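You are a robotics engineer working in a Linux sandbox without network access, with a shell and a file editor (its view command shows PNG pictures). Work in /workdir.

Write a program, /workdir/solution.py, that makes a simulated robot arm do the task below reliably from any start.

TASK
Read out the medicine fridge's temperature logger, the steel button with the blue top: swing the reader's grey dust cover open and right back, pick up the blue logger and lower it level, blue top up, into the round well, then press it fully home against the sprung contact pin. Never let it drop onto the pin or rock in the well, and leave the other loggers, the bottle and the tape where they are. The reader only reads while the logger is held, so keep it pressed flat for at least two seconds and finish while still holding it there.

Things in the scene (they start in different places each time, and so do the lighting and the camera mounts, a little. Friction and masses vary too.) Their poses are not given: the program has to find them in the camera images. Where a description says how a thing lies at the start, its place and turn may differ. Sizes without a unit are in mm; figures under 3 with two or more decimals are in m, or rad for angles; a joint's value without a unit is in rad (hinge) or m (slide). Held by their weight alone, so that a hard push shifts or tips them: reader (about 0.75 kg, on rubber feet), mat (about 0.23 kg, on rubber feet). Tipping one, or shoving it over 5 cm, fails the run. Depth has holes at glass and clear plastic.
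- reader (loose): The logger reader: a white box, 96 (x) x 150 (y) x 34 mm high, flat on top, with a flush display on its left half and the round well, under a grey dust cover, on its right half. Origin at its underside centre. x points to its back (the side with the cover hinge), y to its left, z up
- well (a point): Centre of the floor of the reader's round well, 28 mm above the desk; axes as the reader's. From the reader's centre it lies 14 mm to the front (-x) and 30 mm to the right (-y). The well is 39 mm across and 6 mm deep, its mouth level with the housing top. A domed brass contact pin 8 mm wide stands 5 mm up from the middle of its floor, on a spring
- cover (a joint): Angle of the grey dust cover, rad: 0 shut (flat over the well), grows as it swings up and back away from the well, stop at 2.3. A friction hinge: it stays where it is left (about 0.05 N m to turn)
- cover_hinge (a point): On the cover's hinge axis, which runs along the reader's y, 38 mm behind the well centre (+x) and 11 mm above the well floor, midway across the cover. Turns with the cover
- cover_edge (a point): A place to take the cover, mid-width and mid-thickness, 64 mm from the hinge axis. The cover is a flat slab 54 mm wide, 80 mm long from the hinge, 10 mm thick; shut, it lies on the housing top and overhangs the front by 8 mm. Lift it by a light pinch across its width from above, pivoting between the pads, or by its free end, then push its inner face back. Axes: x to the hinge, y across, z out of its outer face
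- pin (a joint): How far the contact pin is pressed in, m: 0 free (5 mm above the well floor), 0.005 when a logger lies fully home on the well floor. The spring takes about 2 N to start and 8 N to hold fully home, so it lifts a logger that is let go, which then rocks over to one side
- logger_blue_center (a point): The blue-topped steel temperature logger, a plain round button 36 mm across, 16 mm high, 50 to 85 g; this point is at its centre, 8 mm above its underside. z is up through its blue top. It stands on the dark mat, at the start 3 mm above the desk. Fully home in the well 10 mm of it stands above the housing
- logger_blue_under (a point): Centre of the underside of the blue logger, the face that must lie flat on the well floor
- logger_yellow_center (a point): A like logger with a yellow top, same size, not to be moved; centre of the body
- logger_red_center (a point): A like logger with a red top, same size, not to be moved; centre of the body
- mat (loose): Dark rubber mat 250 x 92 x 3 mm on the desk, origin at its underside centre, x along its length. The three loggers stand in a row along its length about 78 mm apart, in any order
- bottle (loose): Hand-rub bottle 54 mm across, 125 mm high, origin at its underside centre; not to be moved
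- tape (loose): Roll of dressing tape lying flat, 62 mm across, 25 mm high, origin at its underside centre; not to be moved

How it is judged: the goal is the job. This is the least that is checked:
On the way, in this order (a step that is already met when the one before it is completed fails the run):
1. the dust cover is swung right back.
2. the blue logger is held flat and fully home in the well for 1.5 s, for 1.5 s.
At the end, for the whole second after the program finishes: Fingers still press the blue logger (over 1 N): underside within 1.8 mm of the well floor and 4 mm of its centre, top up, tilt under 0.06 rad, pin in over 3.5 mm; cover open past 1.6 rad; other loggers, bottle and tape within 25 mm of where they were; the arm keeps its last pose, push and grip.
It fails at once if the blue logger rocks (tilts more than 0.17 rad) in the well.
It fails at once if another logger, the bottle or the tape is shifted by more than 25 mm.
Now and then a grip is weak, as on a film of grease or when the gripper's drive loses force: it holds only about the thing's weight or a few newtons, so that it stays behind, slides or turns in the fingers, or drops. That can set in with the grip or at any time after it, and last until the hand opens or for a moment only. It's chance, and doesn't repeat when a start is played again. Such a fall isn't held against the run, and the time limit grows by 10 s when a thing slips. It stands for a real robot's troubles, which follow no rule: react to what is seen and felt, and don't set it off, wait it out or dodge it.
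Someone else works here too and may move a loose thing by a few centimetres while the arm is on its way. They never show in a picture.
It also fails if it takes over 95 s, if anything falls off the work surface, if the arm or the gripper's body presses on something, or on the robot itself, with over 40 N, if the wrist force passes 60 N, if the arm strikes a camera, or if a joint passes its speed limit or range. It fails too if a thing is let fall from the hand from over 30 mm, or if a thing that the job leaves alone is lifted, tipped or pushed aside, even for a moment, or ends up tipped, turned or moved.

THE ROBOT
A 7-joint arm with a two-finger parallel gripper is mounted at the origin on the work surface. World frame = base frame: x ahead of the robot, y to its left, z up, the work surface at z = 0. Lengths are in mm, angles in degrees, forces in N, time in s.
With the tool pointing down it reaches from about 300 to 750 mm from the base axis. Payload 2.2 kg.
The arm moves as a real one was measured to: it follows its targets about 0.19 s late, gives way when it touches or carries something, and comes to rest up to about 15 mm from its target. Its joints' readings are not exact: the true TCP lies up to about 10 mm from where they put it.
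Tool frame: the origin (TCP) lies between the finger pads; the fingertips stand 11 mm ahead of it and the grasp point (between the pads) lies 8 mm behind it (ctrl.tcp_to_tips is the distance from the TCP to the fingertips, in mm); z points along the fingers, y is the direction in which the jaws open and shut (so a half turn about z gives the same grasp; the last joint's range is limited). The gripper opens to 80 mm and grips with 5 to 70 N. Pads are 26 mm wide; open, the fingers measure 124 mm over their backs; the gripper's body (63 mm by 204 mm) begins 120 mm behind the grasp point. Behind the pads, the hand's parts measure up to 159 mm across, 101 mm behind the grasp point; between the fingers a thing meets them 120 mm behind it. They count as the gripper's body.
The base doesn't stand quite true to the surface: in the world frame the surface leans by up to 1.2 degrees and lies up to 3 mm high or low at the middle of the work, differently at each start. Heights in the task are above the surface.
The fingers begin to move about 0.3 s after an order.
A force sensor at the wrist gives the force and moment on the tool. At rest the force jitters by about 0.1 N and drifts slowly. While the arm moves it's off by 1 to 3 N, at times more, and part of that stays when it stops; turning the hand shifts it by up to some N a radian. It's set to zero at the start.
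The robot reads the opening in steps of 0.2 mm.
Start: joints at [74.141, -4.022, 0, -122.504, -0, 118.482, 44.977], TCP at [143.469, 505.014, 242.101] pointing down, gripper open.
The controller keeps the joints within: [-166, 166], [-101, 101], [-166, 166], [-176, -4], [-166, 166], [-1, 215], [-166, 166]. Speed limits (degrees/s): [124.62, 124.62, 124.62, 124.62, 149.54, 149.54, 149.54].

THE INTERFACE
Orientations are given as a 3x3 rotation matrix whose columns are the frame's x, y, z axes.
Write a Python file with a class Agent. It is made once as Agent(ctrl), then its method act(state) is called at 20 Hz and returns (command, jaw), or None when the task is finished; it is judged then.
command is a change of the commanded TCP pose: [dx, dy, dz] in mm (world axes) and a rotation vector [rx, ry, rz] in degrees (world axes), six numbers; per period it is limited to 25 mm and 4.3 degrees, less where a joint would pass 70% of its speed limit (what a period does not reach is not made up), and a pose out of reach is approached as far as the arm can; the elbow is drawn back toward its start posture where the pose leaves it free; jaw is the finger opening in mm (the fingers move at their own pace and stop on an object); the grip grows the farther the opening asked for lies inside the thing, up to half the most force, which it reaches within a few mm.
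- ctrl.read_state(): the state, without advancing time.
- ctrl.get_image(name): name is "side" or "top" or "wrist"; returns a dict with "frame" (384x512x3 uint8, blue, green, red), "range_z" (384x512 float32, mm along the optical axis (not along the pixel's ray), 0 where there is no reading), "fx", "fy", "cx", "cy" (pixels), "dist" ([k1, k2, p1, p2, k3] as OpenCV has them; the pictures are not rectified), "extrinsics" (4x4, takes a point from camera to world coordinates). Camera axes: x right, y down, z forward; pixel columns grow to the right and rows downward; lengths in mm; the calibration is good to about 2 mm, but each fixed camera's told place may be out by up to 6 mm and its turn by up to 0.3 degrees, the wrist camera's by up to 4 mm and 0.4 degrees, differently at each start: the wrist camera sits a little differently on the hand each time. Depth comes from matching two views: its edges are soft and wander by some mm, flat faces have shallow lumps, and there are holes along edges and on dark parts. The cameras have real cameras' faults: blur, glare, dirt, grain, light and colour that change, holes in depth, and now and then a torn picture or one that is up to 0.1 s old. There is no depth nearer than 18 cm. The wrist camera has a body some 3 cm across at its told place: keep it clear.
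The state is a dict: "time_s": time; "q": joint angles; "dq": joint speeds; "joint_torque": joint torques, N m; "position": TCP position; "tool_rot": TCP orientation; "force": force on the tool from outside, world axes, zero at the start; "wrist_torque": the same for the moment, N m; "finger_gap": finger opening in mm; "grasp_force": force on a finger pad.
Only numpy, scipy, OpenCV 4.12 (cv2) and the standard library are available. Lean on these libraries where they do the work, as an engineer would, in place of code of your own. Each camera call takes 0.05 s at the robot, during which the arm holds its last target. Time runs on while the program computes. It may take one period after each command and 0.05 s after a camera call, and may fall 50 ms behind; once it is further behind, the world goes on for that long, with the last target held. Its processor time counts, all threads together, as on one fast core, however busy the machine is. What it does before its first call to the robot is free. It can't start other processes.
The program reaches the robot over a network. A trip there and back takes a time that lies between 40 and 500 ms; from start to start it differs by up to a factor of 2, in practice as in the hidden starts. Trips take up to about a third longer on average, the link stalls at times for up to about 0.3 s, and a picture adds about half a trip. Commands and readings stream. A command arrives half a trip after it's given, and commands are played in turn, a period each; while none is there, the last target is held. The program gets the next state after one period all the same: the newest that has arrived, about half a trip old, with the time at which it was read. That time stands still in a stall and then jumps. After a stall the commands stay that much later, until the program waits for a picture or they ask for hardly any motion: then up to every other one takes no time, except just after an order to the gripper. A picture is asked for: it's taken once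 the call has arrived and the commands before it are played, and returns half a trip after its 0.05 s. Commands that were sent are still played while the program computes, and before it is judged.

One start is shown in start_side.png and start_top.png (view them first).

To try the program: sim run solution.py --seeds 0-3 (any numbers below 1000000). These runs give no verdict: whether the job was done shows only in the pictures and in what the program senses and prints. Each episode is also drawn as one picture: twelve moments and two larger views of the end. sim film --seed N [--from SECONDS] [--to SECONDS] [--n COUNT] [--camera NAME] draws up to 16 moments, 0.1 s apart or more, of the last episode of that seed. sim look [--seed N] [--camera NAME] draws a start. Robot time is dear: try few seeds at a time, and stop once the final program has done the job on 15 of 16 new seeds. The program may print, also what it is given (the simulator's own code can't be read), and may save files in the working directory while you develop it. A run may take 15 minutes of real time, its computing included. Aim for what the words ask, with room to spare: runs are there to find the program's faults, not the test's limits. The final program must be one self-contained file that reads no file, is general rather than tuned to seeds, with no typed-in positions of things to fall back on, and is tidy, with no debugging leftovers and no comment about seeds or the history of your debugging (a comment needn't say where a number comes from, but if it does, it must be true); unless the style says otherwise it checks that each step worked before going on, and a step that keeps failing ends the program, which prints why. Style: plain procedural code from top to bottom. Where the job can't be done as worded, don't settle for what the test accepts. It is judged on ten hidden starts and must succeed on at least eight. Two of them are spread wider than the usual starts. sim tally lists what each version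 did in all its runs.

View /workdir/start_side.png

View /workdir/start_top.png

```bash
cd /workdir; ls -la; sim --help; nproc; python3 -V
```

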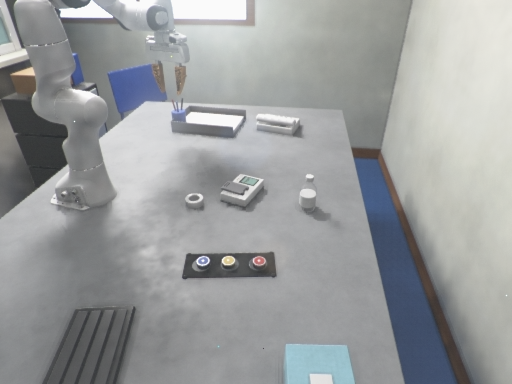

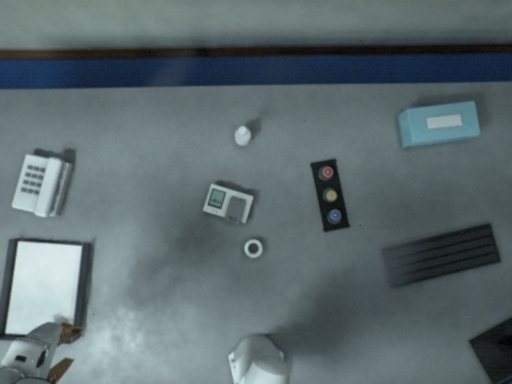

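```text
total 424
drwxr-xr-x  3 agent agent   4096 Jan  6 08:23 .
drwxr-xr-x 23 root  root    4096 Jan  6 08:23 ..
drwxr-xr-x  2 agent agent   4096 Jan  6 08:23 pics
-rw-r--r--  1 agent agent 210643 Jan  1  1970 start_side.png
-rw-r--r--  1 agent agent 205739 Jan  1  1970 start_top.png
usage: sim [-h] {run,look,film,tally} ...

positional arguments:
  {run,look,film,tally}

options:
  -h, --help            show this help message and exit
4
Python 3.13.15
```

```bash
cd /workdir; sim run --help; sim look --help; sim film --help; sim tally --help; ls pics; python3 -c "import numpy,scipy,cv2;print(numpy.__version__,scipy.__version__,cv2.__version__)"; python3 -c "import matplotlib"
```

```bash
cd /workdir; for s in 1 2 3 4 5 6; do sim look --seed $s --camera top; done; sim look --seed 1 --camera wrist; ls pics
```

```text
usage: sim run [-h] [--seeds SEEDS] [--film] program

positional arguments:
  program

options:
  -h, --help     show this help message and exit
  --seeds SEEDS
  --film
usage: sim look [-h] [--seed SEED] [--camera CAMERA]

options:
  -h, --help       show this help message and exit
  --seed SEED
  --camera CAMERA
usage: sim film [-h] [--seed SEED] [--from START] [--to STOP] [--n N]
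                [--camera CAMERA]

options:
  -h, --help       show this help message and exit
  --seed SEED
  --from START
  --to STOP
  --n N
  --camera CAMERA
usage: sim tally [-h] [program]

positional arguments:
  program

options:
  -h, --help  show this help message and exit
2.3.5 1.16.1 4.12.0
Traceback (most recent call last):
  File "<string>", line 1, in <module>
    import matplotlib
ModuleNotFoundError: No module named 'matplotlib'
```

```text
picture: /workdir/pics/look_1.png
picture: /workdir/pics/look_2.png
picture: /workdir/pics/look_3.png
picture: /workdir/pics/look_4.png
picture: /workdir/pics/look_5.png
picture: /workdir/pics/look_6.png
picture: /workdir/pics/look_7.png
look_1.png
look_2.png
look_3.png
look_4.png
look_5.png
look_6.png
look_7.png
```

```bash
cd /workdir; python3 -c "
import cv2,numpy as np
I=[cv2.imread(f'pics/look_{i}.png') for i in range(1,8)]
print([i.shape for i in I])
cv2.imwrite('m.png',np.vstack([np.hstack(I[:3]),np.hstack(I[3:6])]))"
```

View /workdir/m.png

View /workdir/pics/look_7.png

```text
[(384, 512, 3), (384, 512, 3), (384, 512, 3), (384, 512, 3), (384, 512, 3), (384, 512, 3), (384, 512, 3)]
```

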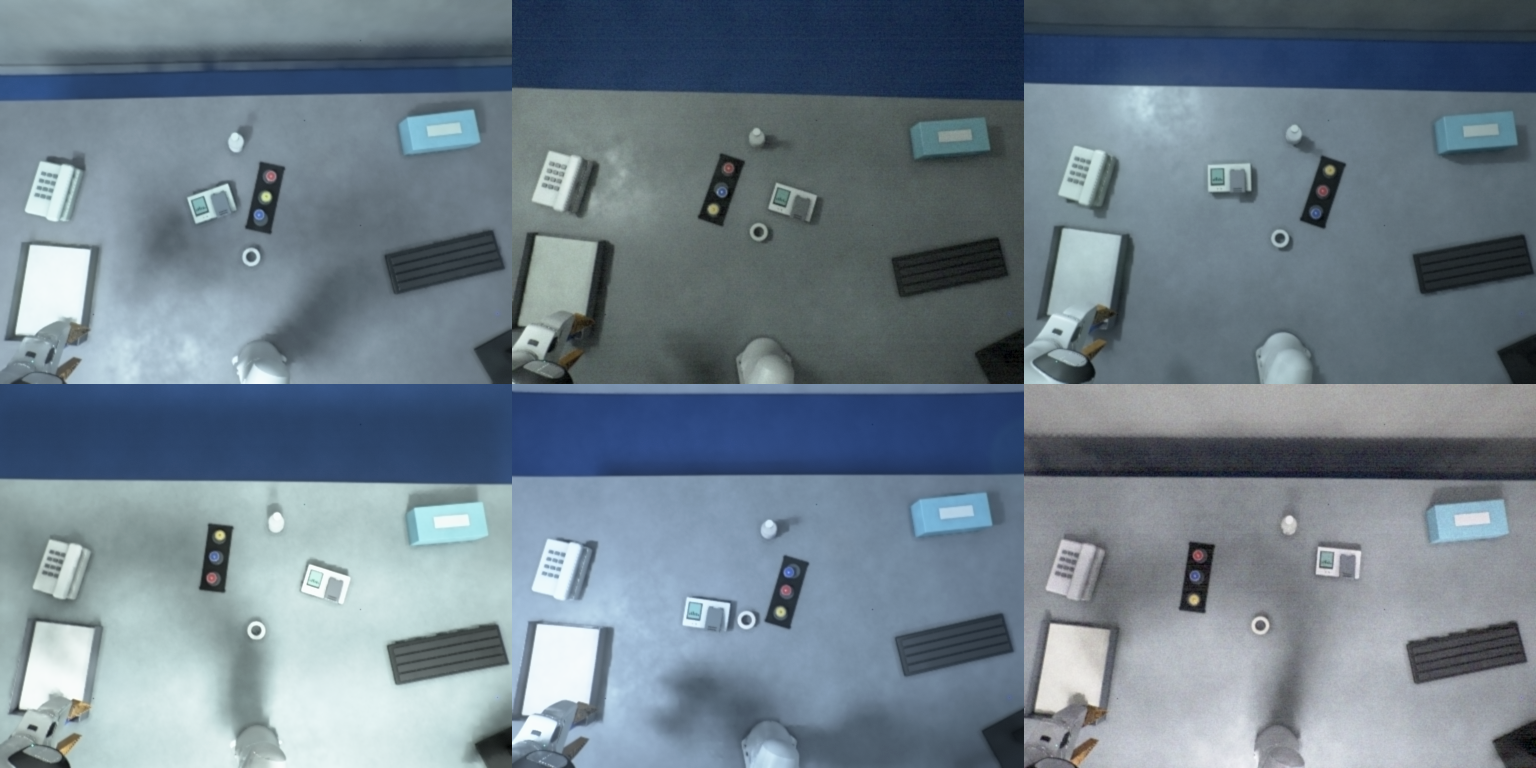

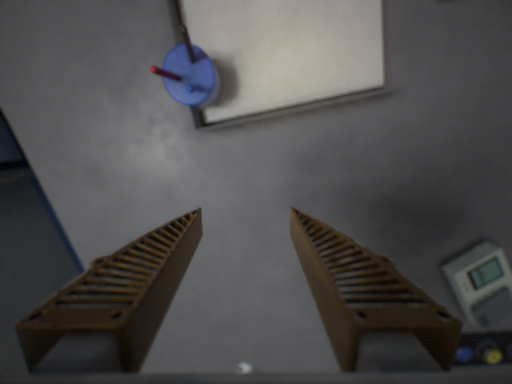

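```bash
mkdir -p /workdir/dev /workdir/data; cd /workdir; cat > dev/probe1.py <<'EOF'
import numpy as np, cv2, pickle, time, os
from scipy.spatial.transform import Rotation as Rot
class Agent:
    def __init__(s, ctrl):
        s.c=ctrl; s.g=None; s.log=[]; s.imgs=[]; s.jaw=80
        print([a for a in dir(ctrl) if not a.startswith('_')], ctrl.tcp_to_tips)
    def act(s, st):
        s.st=st
        if s.g is None:
            s.p=np.array(st['position'],float); s.R=np.array(st['tool_rot']); s.g=s.run(); print(st)
        s.log.append((dict(st),s.p.copy(),s.R.copy(),s.jaw))
        r=next(s.g,None)
        if r is None:
            pickle.dump((s.log,s.imgs),open(f'/workdir/data/p1_{int(time.time()*10)}.pkl','wb'))
        return r
    def snap(s,n):
        im=s.c.get_image(n); s.imgs.append((n,dict(im),dict(s.c.read_state())))
    def go(s,p,R,T):
        n=int(T*20); p0=s.p.copy(); R0=s.R.copy(); rv=Rot.from_matrix(R@R0.T).as_rotvec(); u0=0
        for i in range(1,n+1):
            t=i/n; u=t*t*(3-2*t); d=(np.array(p)-p0)*(u-u0); r=rv*(u-u0); u0=u
            s.p=s.p+d; s.R=Rot.from_rotvec(r).as_matrix()@s.R
            yield np.r_[d,np.degrees(r)], s.jaw
    def wait(s,T):
        for i in range(int(T*20)): yield np.zeros(6), s.jaw
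    def run(s):
        for n in ('top','side','wrist'): s.snap(n)
        D=np.diag([1.,-1,-1])
        yield from s.go([480,0,230],D,3)
        yield from s.wait(1.5)
        s.snap('wrist'); s.snap('top'); s.snap('side')
        for j in (54,36,0):
            s.jaw=j
            yield from s.wait(1.5)
            s.snap('wrist')
        s.jaw=80
        for ax in range(3):
            for sg in (1,-1):
                yield from s.go(s.p+np.eye(3)[ax]*sg*20,D,0.1)
                yield from s.wait(1.0)
        for ax in range(3):
            for sg in (1,-1):
                for k in range(10):
                    yield from s.go(s.p+np.eye(3)[ax]*sg*1,D,0.05)
                    yield from s.wait(.2)
        yield from s.go([470,0,160],D,1)
        yield from s.wait(1)
        s.snap('wrist')
EOF
time sim run dev/probe1.py --seeds 1; ls data pics
```

```text
seed 1: ran (36.35 s)
  peaks (forces smoothed over 0.04 s; joint_speed as a share of its limit): {'wrist_N': 1.22, 'joint_speed': 0.23}
  printed:
    ['Unreachable', 'get_image', 'read_state', 'tcp_to_tips'] 11.0
    {'time_s': 0.0, 'q': array([ 7.41407731e+01, -4.08252166e+00,  4.36012057e-05, -1.22729592e+02,
            5.81682139e-05,  1.18486986e+02,  4.49770984e+01]), 'dq': array([-0.06100392, -0.01924302,  0.05652698,  0.04395074,  0.03637525,
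            0.03084564,  0.02983606]), 'joint_torque': array([ -0.46285848, -27.85650548,  -0.5437165 ,  23.11108389,
             0.55365184,   2.52644567,   0.11775744]), 'position': array([143.05801328, 503.57113076, 240.833446  ]), 'tool_rot': array([[ 2.73271933e-01,  9.61936519e-01, -7.64332669e-04],
           [ 9.61932765e-01, -2.73273001e-01, -2.68741666e-03],
           [-2.79399571e-03, -8.41093387e-07, -9.99996097e-01]]), 'force': array([0., 0., 0.]), 'wrist_torque': array([ 0.00238119, -0.00544806,  0.00161186]), 'grasp_force': 0.0, 'finger_gap': 80.56}
seed 1 drawn, picture: /workdir/pics/film_1_1.png
1 run
data:
p1_17992239460.pkl

pics:
film_1_1.png
look_1.png
look_2.png
look_3.png
look_4.png
look_5.png
look_6.png
look_7.png

real	0m22.366s
user	0m0.032s
sys	0m0.000s
```

```bash
cd /workdir; cat > dev/v1.py <<'EOF'
import pickle,glob,numpy as np,cv2
np.set_printoptions(precision=3,suppress=True,linewidth=200)
log,imgs=pickle.load(open(glob.glob('data/p1_*')[0],'rb'))
for n,im,st in imgs:
    print(n,im['fx'],im['fy'],im['cx'],im['cy'],im['dist'],st['time_s'],st['position'],st['finger_gap'])
    E=np.array(im['extrinsics'])
    if n=='wrist':
        T=np.eye(4);T[:3,:3]=st['tool_rot'];T[:3,3]=st['position'];E=np.linalg.inv(T)@E
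    print(E[:3])
def dv(im):
    z=im['range_z']; lo,hi=np.percentile(z[z>0],[1,95]); c=cv2.applyColorMap(np.uint8(np.clip((z-lo)/(hi-lo),0,1)*255),cv2.COLORMAP_TURBO); c[z==0]=0; return c
W=[im for n,im,st in imgs if n=='wrist']
cv2.imwrite('m.png',np.vstack([np.hstack([W[i]['frame'] for i in (1,4,5)]),np.hstack([dv(W[i]) for i in (1,4,5)])]))
for st,p,R,j in log[::2]:
    print('%.2f'%st['time_s'],p,st['position']-p,st['force'],j,st['finger_gap'],'%.1f'%st['grasp_force'],np.degrees(cv2.Rodrigues(st['tool_rot']@R.T)[0].ravel()))
EOF
python3 dev/v1.py > o.txt; head -45 o.txt; tail -n +46 o.txt | awk 'NR%2==0' | cut -c1-150
```

View /workdir/m.png

View /workdir/pics/film_1_1.png

```text
top 340.576 340.576 255.5 191.5 [-0.05  0.06  0.    0.    0.  ] 0.1667 [143.06  503.572 240.834] 80.56
[[  -0.02    -0.995    0.102  453.644]
 [  -1.       0.02    -0.      10.034]
 [  -0.002   -0.102   -0.995 1220.16 ]]
side 347.168 346.76800000000003 255.836 190.57999999999998 [-0.054  0.059 -0.001  0.001 -0.019] 0.3833 [143.061 503.57  240.832] 80.56
[[   0.991    0.034   -0.127  721.655]
 [   0.125   -0.546    0.829 -940.143]
 [  -0.041   -0.837   -0.545  684.808]]
wrist 215.232 230.65599999999998 250.636 189.58 [0. 0. 0. 0. 0.] 0.6333 [143.056 503.57  240.833] 80.56
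[[  -0.      -0.969   -0.246   71.31 ]
 [   1.      -0.       0.       1.484]
 [  -0.      -0.246    0.969 -173.233]]
wrist 215.232 230.65599999999998 250.636 189.58 [0. 0. 0. 0. 0.] 5.3833 [470.868  -0.699 229.161] 79.95200000000001
[[  -0.      -0.969   -0.246   71.317]
 [   1.      -0.      -0.       1.473]
 [  -0.      -0.246    0.969 -173.232]]
top 340.576 340.576 255.5 191.5 [-0.05  0.06  0.    0.    0.  ] 5.6333 [470.833  -0.945 229.089] 79.95200000000001
[[  -0.02    -0.995    0.102  453.644]
 [  -1.       0.02    -0.      10.034]
 [  -0.002   -0.102   -0.995 1220.16 ]]
side 347.168 346.76800000000003 255.836 190.57999999999998 [-0.054  0.059 -0.001  0.001 -0.019] 5.8667 [470.827  -0.876 229.078] 79.95200000000001
[[   0.991    0.034   -0.127  721.655]
 [   0.125   -0.546    0.829 -940.143]
 [  -0.041   -0.837   -0.545  684.808]]
wrist 215.232 230.65599999999998 250.636 189.58 [0. 0. 0. 0. 0.] 7.6083 [470.643  -0.891 229.188] 53.96
[[  -0.      -0.969   -0.246   71.313]
 [   1.      -0.       0.       1.485]
 [  -0.      -0.246    0.969 -173.232]]
wrist 215.232 230.65599999999998 250.636 189.58 [0. 0. 0. 0. 0.] 9.375 [470.55   -1.001 229.199] 36.024
[[  -0.      -0.969   -0.246   71.312]
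 [   1.      -0.       0.       1.477]
 [  -0.      -0.246    0.969 -173.231]]
wrist 215.232 230.65599999999998 250.636 189.58 [0. 0. 0. 0. 0.] 11.1333 [470.513  -1.053 229.201] 0.456
[[  -0.      -0.969   -0.246   71.308]
 [   1.      -0.       0.       1.481]
 [  -0.      -0.246    0.969 -173.228]]
wrist 215.232 230.65599999999998 250.636 189.58 [0. 0. 0. 0. 0.] 34.9917 [465.198   1.899 160.647] 79.95200000000001
[[  -0.      -0.969   -0.246   71.307]
 [   1.      -0.       0.       1.48 ]
 [  -0.      -0.246    0.969 -173.228]]
0.00 [143.058 503.571 240.833] [0. 0. 0.] [0. 0. 0.] 80 80.56 0.0 [0. 0. 0.]
0.72 [144.156 501.93  240.798] [-1.097  1.646  0.041] [-0.005 -0.046 -0.229] 80 80.56 0.0 [ 0.    -0.     0.242]
0.83 [147.351 497.155 240.695] [-4.294  6.417  0.139] [-0.029  0.103  0.103] 80 80.56 0.0 [-0.001  0.002  0.944]
0.93 [152.492 489.471 240.53 ] [-9.436 14.078  0.279] [-0.129  0.167  0.09 ] 80 80.56 0.0 [-0.006  0.005  2.075]
1.03 [159.431 479.101 240.307] [-15.858  23.765  -0.073] [-0.589 -0.044  0.764] 80 80.56 0.0 [-0.074  0.034  3.522]
1.23 [178.1   451.2   239.707] [-27.571  44.553  -2.748] [-0.983  0.74   0.056] 80 79.95200000000001 0.0 [-0.481  0.237  6.306]
1.43 [202.16  415.241 238.933] [-34.907  59.637  -3.573] [ 1.417  1.556 -1.259] 80 79.95200000000001 0.0 [-0.81   0.589  8.247]
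1.62 [230.413 373.016 238.025] [-42.377  72.241  -1.996] [-1.095  0.953 -0.746] 80 79.95200000000001 0.0 [-0.825  0.959 10.045]
1.83 [261.662 326.314 237.02 ] [-47.943  80.517  -0.533] [-0.897  0.581  1.845] 80 79.95200000000001 0.0 [-0.814  1.086 11.416]
2.02 [294.707 276.927 235.958] [-52.483  87.879  -0.145] [-1.644 -0.276 -0.485] 80 79.95200000000001 0.0 [-0.766  1.121 12.613]
2.23 [328.351 226.644 234.876] [-51.989  87.363   0.091] [ 0.557  0.125 -0.743] 80 79.95200000000001 0.0 [-0.528  1.079 12.723]
2.43 [361.396 177.257 233.813] [-52.143  85.859   0.346] [-2.83  -2.013 -0.024] 80 79.95200000000001 0.0 [-0.234  0.976 12.693]
2.62 [392.645 130.555 232.809] [-52.867  83.542   0.657] [-2.38  -0.004  1.291] 80 79.95200000000001 0.0 [-0.006  0.916 12.502]
2.81 [420.898  88.33  231.9  ] [-55.997  79.559  -0.012] [-3.204 -0.98   1.087] 80 79.95200000000001 0.0 [ 0.151  1.056 11.994]
3.03 [444.958  52.371 231.127] [-52.903  64.524   1.07 ] [-3.112 -1.233 -0.273] 80 79.95200000000001 0.0 [0.721 0.749 9.464]
3.23 [463.627  24.47  230.526] [-46.346  52.882   1.955] [-3.255 -0.131 -1.274] 80 79.95200000000001 0.0 [0.669 0.408 7.426]
3.42 [475.707   6.416 230.138] [-36.654  37.339   1.228] [-2.808  0.049  0.353] 80 79.95200000000001 0.0 [-0.065  0.281  5.359]
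3.63 [480.  -0. 230.] [-23.204  17.169   0.108] [-3.943 -0.256 -0.976] 80 79.95200000000001 0.0 [-0.597  0.366  2.37 ]
3.82 [480.  -0. 230.] [-13.339   3.004  -0.939] [-3.743 -0.155 -0.268] 80 79.95200000000001 0.0 [-0.646  0.525  0.248]
4.03 [480.  -0. 230.] [-9.104 -1.823 -1.644] [-4.688  0.133 -0.118] 80 79.95200000000001 0.0 [-0.666  0.642 -0.531]
4.22 [480.  -0. 230.] [-8.826 -0.491 -1.391] [-4.694  0.068 -0.009] 80 79.95200000000001 0.0 [-0.698  0.633 -0.563]
4.42 [480.  -0. 230.] [-8.82  -0.258 -0.908] [-4.774  0.038  0.054] 80 79.95200000000001 0.0 [-0.706  0.597 -0.573]
4.62 [480.  -0. 230.] [-8.883 -0.55  -0.805] [-4.67   0.102 -0.093] 80 79.95200000000001 0.0 [-0.717  0.606 -0.589]
4.83 [480.  -0. 230.] [-8.975 -0.594 -0.853] [-4.774  0.238  0.002] 80 79.95200000000001 0.0 [-0.735  0.629 -0.591]
5.01 [480.  -0. 230.] [-9.036 -0.611 -0.864] [-4.886  0.29  -0.008] 80 79.95200000000001 0.0 [-0.749  0.644 -0.593]
5.97 [480.  -0. 230.] [-9.17  -0.865 -0.917] [-4.964  0.309  0.213] 54 79.95200000000001 0.0 [-0.792  0.679 -0.6  ]
6.17 [480.  -0. 230.] [-9.173 -0.781 -0.899] [-4.925  0.028  0.1  ] 54 79.95200000000001 0.0 [-0.786  0.678 -0.6  ]
6.37 [480.  -0. 230.] [-9.191 -0.661 -0.829] [-5.074  0.104  0.009] 54 75.24 0.0 [-0.786  0.677 -0.598]
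6.56 [480.  -0. 230.] [-9.223 -0.745 -0.812] [-4.759  0.096  0.124] 54 57.152 0.0 [-0.794  0.683 -0.603]
6.77 [480.  -0. 230.] [-9.256 -0.805 -0.819] [-4.837  0.199  0.228] 54 54.112 0.0 [-0.803  0.692 -0.606]
6.96 [480.  -0. 230.] [-9.286 -0.822 -0.82 ] [-4.871  0.45   0.175] 54 53.96 0.0 [-0.811  0.698 -0.607]
7.17 [480.  -0. 230.] [-9.312 -0.848 -0.815] [-4.794  0.192  0.14 ] 54 53.96 0.0 [-0.818  0.704 -0.61 ]
7.36 [480.  -0. 230.] [-9.331 -0.875 -0.815] [-4.921  0.157  0.265] 54 53.96 0.0 [-0.825  0.709 -0.611]
7.82 [480.  -0. 230.] [-9.37  -1.023 -0.836] [-4.787  0.196  0.434] 36 53.96 0.0 [-0.841  0.719 -0.617]
8.02 [480.  -0. 230.] [-9.377 -0.899 -0.824] [-4.672  0.196  0.451] 36 53.96 0.0 [-0.838  0.719 -0.613]
8.22 [480.  -0. 230.] [-9.386 -0.888 -0.808] [-4.649  0.284  0.154] 36 40.736000000000004 0.0 [-0.841  0.72  -0.614]
8.41 [480.  -0. 230.] [-9.4   -0.935 -0.803] [-4.717  0.242  0.275] 36 36.024 0.0 [-0.846  0.723 -0.616]
8.61 [480.  -0. 230.] [-9.408 -0.956 -0.803] [-4.702  0.189  0.407] 36 36.024 0.0 [-0.849  0.725 -0.618]
8.82 [480.  -0. 230.] [-9.423 -0.96  -0.805] [-4.798  0.028  0.459] 36 36.024 0.0 [-0.854  0.729 -0.618]
9.00 [480.  -0. 230.] [-9.431 -0.974 -0.802] [-4.673  0.113  0.477] 36 36.024 0.0 [-0.858  0.73  -0.619]
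9.47 [480.  -0. 230.] [-9.455 -1.043 -0.806] [-4.688  0.115  0.5  ] 0 36.024 0.0 [-0.867  0.736 -0.622]
9.68 [480.  -0. 230.] [-9.455 -1.049 -0.812] [-4.707  0.196  0.304] 0 36.024 0.0 [-0.868  0.737 -0.622]
9.88 [480.  -0. 230.] [-9.46  -0.983 -0.804] [-4.704  0.179  0.416] 0 31.312 0.0 [-0.867  0.737 -0.62 ]
10.08 [480.  -0. 230.] [-9.465 -1.003 -0.801] [-4.627  0.145  0.497] 0 12.008000000000001 0.0 [-0.87   0.738 -0.621]
10.28 [480.  -0. 230.] [-9.472 -1.025 -0.802] [-4.633  0.146  0.263] 0 0.456 0.0 [-0.872  0.739 -0.623]
10.48 [480.  -0. 230.] [-9.476 -1.033 -0.803] [-4.769  0.171  0.468] 0 0.456 0.0 [-0.875  0.74  -0.623]
10.67 [480.  -0. 230.] [-9.479 -1.037 -0.802] [-4.717  0.233  0.474] 0 0.456 0.0 [-0.876  0.741 -0.624]
10.88 [480.  -0. 230.] [-9.487 -1.046 -0.805] [-4.695  0.217  0.298] 0 0.456 0.0 [-0.878  0.743 -0.625]
11.33 [500.  -0. 230.] [-29.486  -1.095  -0.802] [-4.695  0.139  0.378] 80 0.456 0.0 [-0.884  0.743 -0.626]
11.53 [500.  -0. 230.] [-19.605  -0.987   1.358] [-4.494 -0.571  0.489] 80 0.456 0.0 [-0.878  0.37  -0.628]
11.72 [500.  -0. 230.] [-10.331  -1.143  -0.722] [-4.468 -0.264  0.122] 80 12.16 0.0 [-0.91   0.523 -0.637]
11.93 [500.  -0. 230.] [-8.626 -1.263 -2.293] [-4.531 -0.005  0.108] 80 31.920000000000005 0.0 [-0.935  0.683 -0.641]
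12.12 [500.  -0. 230.] [-8.247 -1.218 -1.88 ] [-4.382 -0.085  0.041] 80 51.984 0.0 [-0.936  0.632 -0.639]
12.32 [480.  -0. 230.] [11.807 -1.214 -1.818] [-4.529  0.085  0.177] 80 71.896 0.0 [-0.937  0.624 -0.639]
12.53 [480.  -0. 230.] [11.499 -1.242 -1.987] [-3.908 -0.017  0.703] 80 79.95200000000001 0.0 [-0.944  0.647 -0.64 ]
12.73 [480.  -0. 230.] [ 3.838 -1.19  -3.732] [-4.954 -0.147  0.49 ] 80 79.95200000000001 0.0 [-0.926  0.936 -0.629]
12.93 [480.  -0. 230.] [ 0.945 -1.108 -2.547] [-4.368  0.377  0.178] 80 79.95200000000001 0.0 [-0.916  0.827 -0.619]
13.12 [480.  -0. 230.] [ 0.567 -1.154 -2.395] [-4.39   0.216  0.198] 80 79.95200000000001 0.0 [-0.927  0.813 -0.621]
13.33 [480.  -0. 230.] [ 0.43  -1.202 -2.536] [-4.526  0.219  0.249] 80 79.95200000000001 0.0 [-0.937  0.831 -0.631]
13.53 [480.  20. 230.] [  0.423 -21.199  -2.539] [-4.519  0.196  0.352] 80 79.95200000000001 0.0 [-0.938  0.832 -0.637]
13.73 [480.  20. 230.] [  0.305 -10.609  -2.51 ] [-4.507  0.6    0.02 ] 80 79.95200000000001 0.0 [-0.738  0.825  0.076]
13.93 [480.  20. 230.] [ 0.085 -2.587 -2.489] [-4.719  0.647 -0.017] 80 79.95200000000001 0.0 [-0.817  0.812  0.572]
14.12 [480.  20. 230.] [ 0.083 -2.573 -2.49 ] [-4.439  0.046  0.003] 80 79.95200000000001 0.0 [-0.817  0.812  0.574]
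14.32 [480.  20. 230.] [ 0.085 -2.568 -2.487] [-4.601  0.301  0.123] 80 79.95200000000001 0.0 [-0.817  0.812  0.574]
14.53 [480.  -0. 230.] [ 0.081 17.43  -2.491] [-4.729  0.189  0.015] 80 79.95200000000001 0.0 [-0.817  0.813  0.574]
14.73 [480.  -0. 230.] [ 0.114 16.383 -2.495] [-4.957  1.568  0.225] 80 79.95200000000001 0.0 [-0.801  0.814  0.445]
14.93 [480.  -0. 230.] [ 0.365  3.529 -2.527] [-4.857 -0.565  0.068] 80 79.95200000000001 0.0 [-0.636  0.835 -0.527]
15.12 [480.  -0. 230.] [ 0.375  0.612 -2.532] [-4.713  0.051  0.175] 80 79.95200000000001 0.0 [-0.615  0.839 -0.703]
15.32 [480.  -0. 230.] [ 0.374  0.611 -2.534] [-4.549  0.2   -0.057] 80 79.95200000000001 0.0 [-0.615  0.839 -0.704]
15.53 [480.  -0. 230.] [ 0.374  0.607 -2.533] [-4.616  0.096 -0.112] 80 79.95200000000001 0.0 [-0.615  0.839 -0.704]
15.72 [480.  -0. 250.] [  0.375   0.609 -22.533] [-4.561 -0.13  -0.121] 80 79.95200000000001 0.0 [-0.615  0.839 -0.704]
15.91 [480.  -0. 250.] [  1.944   0.624 -17.172] [-4.479  0.317 -0.488] 80 79.95200000000001 0.0 [-0.601  0.309 -0.708]
16.13 [480.  -0. 250.] [ 2.687  0.619 -5.615] [-5.226 -0.004  0.037] 80 79.95200000000001 0.0 [-0.573 -0.551 -0.72 ]
16.33 [480.  -0. 250.] [ 2.457  0.621 -4.671] [-4.648  0.231 -0.087] 80 79.95200000000001 0.0 [-0.57  -0.597 -0.721]
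16.52 [480.  -0. 250.] [ 2.403  0.612 -4.685] [-4.77   0.154 -0.169] 80 79.95200000000001 0.0 [-0.571 -0.587 -0.722]
16.73 [480.  -0. 230.] [ 2.396  0.612 15.312] [-4.891  0.216  0.066] 80 79.95200000000001 0.0 [-0.571 -0.586 -0.721]
16.93 [480.  -0. 230.] [ 1.628  0.613 14.379] [-3.98   0.227  1.638] 80 79.95200000000001 0.0 [-0.573 -0.472 -0.72 ]
17.12 [480.  -0. 230.] [-4.838  0.587  3.55 ] [-4.896  0.501 -0.327] 80 79.95200000000001 0.0 [-0.595  0.695 -0.708]
17.32 [480.  -0. 230.] [-5.558  0.585  0.297] [-4.682  0.162 -0.103] 80 79.95200000000001 0.0 [-0.602  0.965 -0.706]
17.53 [480.  -0. 230.] [-5.457  0.587  0.322] [-4.422  0.12   0.081] 80 79.95200000000001 0.0 [-0.602  0.945 -0.705]
17.73 [480.  -0. 230.] [-5.444  0.587  0.327] [-4.524  0.167  0.146] 80 79.95200000000001 0.0 [-0.602  0.943 -0.706]
17.93 [481.  -0. 230.] [-6.44   0.586  0.331] [-4.613  0.153  0.137] 80 79.95200000000001 0.0 [-0.602  0.942 -0.705]
18.13 [482.  -0. 230.] [-7.245  0.588  0.383] [-4.625  0.273  0.231] 80 79.95200000000001 0.0 [-0.601  0.905 -0.706]
18.33 [483.  -0. 230.] [-8.044  0.595  0.439] [-4.422  0.048  0.062] 80 79.95200000000001 0.0 [-0.6    0.867 -0.705]
18.53 [484.  -0. 230.] [-8.868  0.598  0.475] [-4.651  0.148  0.472] 80 79.95200000000001 0.0 [-0.6    0.835 -0.705]
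18.73 [484.  -0. 230.] [-8.686  0.599  0.426] [-4.516 -0.153  0.14 ] 80 79.95200000000001 0.0 [-0.599  0.809 -0.705]
18.93 [485.  -0. 230.] [-9.402  0.609  0.099] [-4.484  0.054  0.211] 80 79.95200000000001 0.0 [-0.599  0.789 -0.704]
19.12 [486.  -0. 230.] [-10.106   0.61   -0.299] [-4.811 -0.289 -0.118] 80 79.95200000000001 0.0 [-0.599  0.773 -0.703]
19.33 [487.  -0. 230.] [-10.821   0.614  -0.657] [-4.572 -0.105  0.177] 80 79.95200000000001 0.0 [-0.6    0.757 -0.702]
19.53 [488.  -0. 230.] [-11.54   0.59  -0.91] [-4.417 -0.208  0.028] 80 79.95200000000001 0.0 [-0.6    0.75  -0.704]
19.73 [488.  -0. 230.] [-10.911   0.547  -0.92 ] [-4.852  0.123 -0.039] 80 79.95200000000001 0.0 [-0.602  0.743 -0.705]
19.93 [489.  -0. 230.] [-11.004   0.5    -0.899] [-4.713 -0.073  0.104] 80 79.95200000000001 0.0 [-0.604  0.733 -0.706]
20.13 [490.  -0. 230.] [-11.141   0.472  -0.902] [-4.804  0.107  0.106] 80 79.95200000000001 0.0 [-0.606  0.726 -0.706]
20.32 [489.  -0. 230.] [-9.421  0.434 -0.921] [-4.752  0.128 -0.165] 80 79.95200000000001 0.0 [-0.608  0.722 -0.708]
20.53 [488.  -0. 230.] [-7.826  0.392 -1.005] [-4.56   0.077 -0.053] 80 79.95200000000001 0.0 [-0.61   0.727 -0.708]
20.72 [488.  -0. 230.] [-7.827  0.374 -1.005] [-4.599  0.009 -0.058] 80 79.95200000000001 0.0 [-0.611  0.727 -0.708]
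20.93 [487.  -0. 230.] [-6.827  0.359 -1.003] [-4.555 -0.024  0.029] 80 79.95200000000001 0.0 [-0.61   0.726 -0.71 ]
21.12 [486.  -0. 230.] [-5.827  0.337 -1.007] [-4.615 -0.046 -0.035] 80 79.95200000000001 0.0 [-0.61   0.727 -0.71 ]
21.33 [485.  -0. 230.] [-4.827  0.316 -1.006] [-4.578  0.075  0.104] 80 79.95200000000001 0.0 [-0.61   0.727 -0.71 ]
21.53 [484.  -0. 230.] [-3.824  0.304 -0.998] [-4.77  -0.017  0.137] 80 79.95200000000001 0.0 [-0.61   0.726 -0.71 ]
21.73 [484.  -0. 230.] [-3.827  0.285 -1.007] [-4.763 -0.15   0.136] 80 79.95200000000001 0.0 [-0.61   0.727 -0.711]
21.93 [483.  -0. 230.] [-2.824  0.274 -1.   ] [-4.638 -0.114 -0.029] 80 79.95200000000001 0.0 [-0.61   0.726 -0.711]
22.13 [482.  -0. 230.] [-1.826  0.257 -1.003] [-4.505  0.165  0.018] 80 79.95200000000001 0.0 [-0.61   0.727 -0.712]
22.33 [481.  -0. 230.] [-0.827  0.249 -1.004] [-4.652  0.031  0.163] 80 79.95200000000001 0.0 [-0.61   0.727 -0.711]
22.53 [480.  -0. 230.] [ 0.146  0.238 -1.033] [-4.621  0.113  0.138] 80 79.95200000000001 0.0 [-0.61   0.73  -0.711]
22.73 [480.  -0. 230.] [-0.029  0.23  -1.219] [-4.419  0.076  0.14 ] 80 79.95200000000001 0.0 [-0.61   0.754 -0.711]
22.92 [480.   1. 230.] [-0.456 -0.785 -1.669] [-4.442  0.25   0.202] 80 79.95200000000001 0.0 [-0.611  0.81  -0.712]
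23.13 [480.   2. 230.] [-0.568 -1.444 -1.788] [-4.684  0.294  0.2  ] 80 79.95200000000001 0.0 [-0.619  0.825 -0.669]
23.33 [480.   3. 230.] [-0.568 -1.907 -1.785] [-4.789  0.339  0.451] 80 79.95200000000001 0.0 [-0.632  0.824 -0.602]
23.53 [480.   4. 230.] [-0.568 -2.37  -1.784] [-4.525  0.158  0.091] 80 79.95200000000001 0.0 [-0.645  0.824 -0.535]
23.73 [480.   4. 230.] [-0.571 -1.842 -1.779] [-4.677  0.174 -0.027] 80 79.95200000000001 0.0 [-0.657  0.823 -0.47 ]
23.93 [480.   5. 230.] [-0.574 -2.231 -1.779] [-4.433  0.124 -0.044] 80 79.95200000000001 0.0 [-0.671  0.822 -0.394]
24.12 [480.   6. 230.] [-0.572 -2.692 -1.773] [-4.542 -0.061  0.13 ] 80 79.95200000000001 0.0 [-0.684  0.821 -0.327]
24.32 [480.   7. 230.] [-0.581 -3.223 -1.777] [-4.592 -0.228  0.066] 80 79.95200000000001 0.0 [-0.695  0.821 -0.269]
24.51 [480.   8. 230.] [-0.583 -3.764 -1.773] [-4.413  0.199 -0.016] 80 79.95200000000001 0.0 [-0.706  0.82  -0.212]
24.71 [480.   8. 230.] [-0.587 -3.21  -1.771] [-4.558  0.253 -0.113] 80 79.95200000000001 0.0 [-0.719  0.819 -0.142]
24.93 [480.   9. 230.] [-0.594 -3.604 -1.77 ] [-4.486  0.246  0.069] 80 79.95200000000001 0.0 [-0.733  0.818 -0.068]
25.13 [480.  10. 230.] [-0.602 -4.075 -1.771] [-4.438  0.4    0.196] 80 79.95200000000001 0.0 [-0.746  0.818 -0.002]
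25.33 [480.   9. 230.] [-0.603 -2.595 -1.766] [-4.364  0.222  0.227] 80 79.95200000000001 0.0 [-0.757  0.817  0.058]
25.52 [480.   8. 230.] [-0.609 -1.317 -1.766] [-4.441  0.139  0.067] 80 79.95200000000001 0.0 [-0.764  0.817  0.092]
25.73 [480.   8. 230.] [-0.606 -1.311 -1.764] [-4.337  0.106  0.163] 80 79.95200000000001 0.0 [-0.764  0.816  0.093]
25.92 [480.   7. 230.] [-0.608 -0.314 -1.767] [-4.392  0.24   0.055] 80 79.95200000000001 0.0 [-0.764  0.817  0.093]
26.12 [480.   6. 230.] [-0.608  0.691 -1.767] [-4.33   0.383  0.096] 80 79.95200000000001 0.0 [-0.764  0.816  0.093]
26.33 [480.   5. 230.] [-0.609  1.686 -1.765] [-4.324  0.172  0.183] 80 79.95200000000001 0.0 [-0.764  0.816  0.093]
26.53 [480.   4. 230.] [-0.611  2.567 -1.77 ] [-4.659 -0.021 -0.088] 80 79.95200000000001 0.0 [-0.764  0.817  0.079]
26.73 [480.   4. 230.] [-0.6    1.972 -1.768] [-4.623  0.086  0.283] 80 79.95200000000001 0.0 [-0.764  0.817  0.007]
26.80 [480.   3. 230.] [-0.598  2.743 -1.769] [-4.708 -0.112  0.359] 80 79.95200000000001 0.0 [-0.763  0.818 -0.02 ]
27.12 [480.   2. 230.] [-0.584  2.701 -1.766] [-4.62  -0.17   0.245] 80 79.95200000000001 0.0 [-0.762  0.818 -0.144]
27.33 [480.   1. 230.] [-0.582  3.093 -1.77 ] [-4.506  0.001  0.045] 80 79.95200000000001 0.0 [-0.762  0.819 -0.217]
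27.52 [480.  -0. 230.] [-0.576  3.536 -1.767] [-4.749  0.066  0.054] 80 79.95200000000001 0.0 [-0.761  0.819 -0.284]
27.73 [480.  -0. 230.] [-0.57   2.883 -1.769] [-4.671  0.183  0.008] 80 79.95200000000001 0.0 [-0.76   0.82  -0.362]
27.92 [480.  -0. 231.] [-0.564  2.241 -2.762] [-4.714  0.267  0.068] 80 79.95200000000001 0.0 [-0.76   0.819 -0.439]
28.13 [480.  -0. 232.] [-0.569  2.048 -3.77 ] [-4.445  0.257  0.079] 80 79.95200000000001 0.0 [-0.76   0.821 -0.462]
28.33 [480.  -0. 233.] [-0.565  2.043 -4.767] [-4.348  0.12  -0.001] 80 79.95200000000001 0.0 [-0.76   0.82  -0.462]
28.53 [480.  -0. 234.] [-0.548  2.037 -5.679] [-4.509  0.24   0.191] 80 79.95200000000001 0.0 [-0.76   0.81  -0.463]
28.73 [480.  -0. 234.] [-0.421  1.994 -5.104] [-4.658  0.283 -0.146] 80 79.95200000000001 0.0 [-0.758  0.741 -0.468]
28.92 [480.  -0. 235.] [-0.281  1.967 -5.438] [-4.536  0.205 -0.038] 80 79.95200000000001 0.0 [-0.757  0.662 -0.473]
29.13 [480.  -0. 236.] [-0.136  1.935 -5.765] [-4.41   0.381 -0.029] 80 79.95200000000001 0.0 [-0.756  0.581 -0.477]
29.33 [480.  -0. 237.] [-0.009  1.908 -6.19 ] [-4.683  0.052 -0.04 ] 80 79.95200000000001 0.0 [-0.754  0.512 -0.481]
29.53 [480.  -0. 238.] [ 0.111  1.882 -6.62 ] [-4.32   0.235 -0.031] 80 79.95200000000001 0.0 [-0.753  0.444 -0.485]
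29.73 [480.  -0. 238.] [ 0.237  1.858 -6.01 ] [-4.592  0.336 -0.093] 80 79.95200000000001 0.0 [-0.752  0.372 -0.488]
29.93 [480.  -0. 239.] [ 0.373  1.833 -6.373] [-4.595  0.077 -0.06 ] 80 79.95200000000001 0.0 [-0.75   0.296 -0.492]
30.13 [480.  -0. 240.] [ 0.5    1.813 -6.766] [-4.679  0.211 -0.127] 80 79.95200000000001 0.0 [-0.749  0.223 -0.495]
30.33 [480.  -0. 239.] [ 0.621  1.795 -5.183] [-4.748  0.217  0.089] 80 79.95200000000001 0.0 [-0.747  0.154 -0.498]
30.52 [480.  -0. 238.] [ 0.702  1.782 -3.784] [-4.438  0.367 -0.093] 80 79.95200000000001 0.0 [-0.747  0.107 -0.5  ]
30.73 [480.  -0. 238.] [ 0.7    1.766 -3.783] [-4.596  0.553 -0.044] 80 79.95200000000001 0.0 [-0.746  0.107 -0.502]
30.93 [480.  -0. 237.] [ 0.704  1.749 -2.78 ] [-4.384  0.494  0.066] 80 79.95200000000001 0.0 [-0.746  0.106 -0.504]
31.12 [480.  -0. 236.] [ 0.7    1.735 -1.783] [-4.497  0.458 -0.044] 80 79.95200000000001 0.0 [-0.747  0.107 -0.505]
31.33 [480.  -0. 235.] [ 0.703  1.721 -0.783] [-4.507  0.516 -0.242] 80 79.95200000000001 0.0 [-0.746  0.107 -0.507]
31.53 [480.  -0. 234.] [0.682 1.71  0.195] [-4.541  0.491  0.048] 80 79.95200000000001 0.0 [-0.747  0.109 -0.508]
31.73 [480.  -0. 234.] [0.512 1.696 0.01 ] [-4.871  0.375  0.292] 80 79.95200000000001 0.0 [-0.747  0.132 -0.51 ]
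31.92 [480.  -0. 233.] [-0.021  1.681  0.438] [-4.61   0.419 -0.047] 80 79.95200000000001 0.0 [-0.748  0.204 -0.51 ]
32.12 [480.  -0. 232.] [-0.597  1.673  0.817] [-4.612  0.077 -0.071] 80 79.95200000000001 0.0 [-0.749  0.281 -0.511]
32.33 [480.  -0. 231.] [-1.118  1.659  1.254] [-4.633  0.186  0.107] 80 79.95200000000001 0.0 [-0.75   0.351 -0.511]
32.53 [480.  -0. 230.] [-1.599  1.646  1.736] [-4.823  0.188  0.19 ] 80 79.95200000000001 0.0 [-0.751  0.416 -0.511]
32.73 [480.  -0. 230.] [-2.098  1.639  1.204] [-4.735  0.136  0.441] 80 79.95200000000001 0.0 [-0.752  0.483 -0.511]
32.93 [478.96  -0.   222.72] [-1.639  1.623  7.862] [-4.667  0.167  0.406] 80 79.95200000000001 0.0 [-0.753  0.56  -0.512]
33.13 [476.48  -0.   205.36] [-0.303  1.609 23.915] [-4.646 -0.151  0.382] 80 79.95200000000001 0.0 [-0.755  0.707 -0.511]
33.33 [473.52  -0.   184.64] [ 0.39   1.666 35.833] [-4.512 -0.279  1.528] 80 79.95200000000001 0.0 [-0.745  0.731 -0.494]
33.53 [471.04  -0.   167.28] [-0.148  1.808 33.098] [-5.862  0.632  0.151] 80 79.95200000000001 0.0 [-0.723  0.782 -0.458]
33.73 [470.   0. 160.] [-2.2    1.889 19.188] [-5.089  0.324 -0.137] 80 79.95200000000001 0.0 [-0.698  0.899 -0.43 ]
33.92 [470.   0. 160.] [-4.507  1.924  4.714] [-5.159  0.114 -0.067] 80 79.95200000000001 0.0 [-0.681  0.997 -0.414]
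34.12 [470.   0. 160.] [-5.159  1.909  0.548] [-4.606 -0.021  0.084] 80 79.95200000000001 0.0 [-0.676  1.025 -0.413]
34.33 [470.   0. 160.] [-4.832  1.909  0.637] [-4.617  0.19   0.195] 80 79.95200000000001 0.0 [-0.675  0.963 -0.413]
34.52 [470.   0. 160.] [-4.808  1.908  0.644] [-4.642  0.067  0.27 ] 80 79.95200000000001 0.0 [-0.674  0.959 -0.414]
34.73 [470.   0. 160.] [-4.807  1.904  0.643] [-4.508  0.103  0.285] 80 79.95200000000001 0.0 [-0.674  0.959 -0.414]
```

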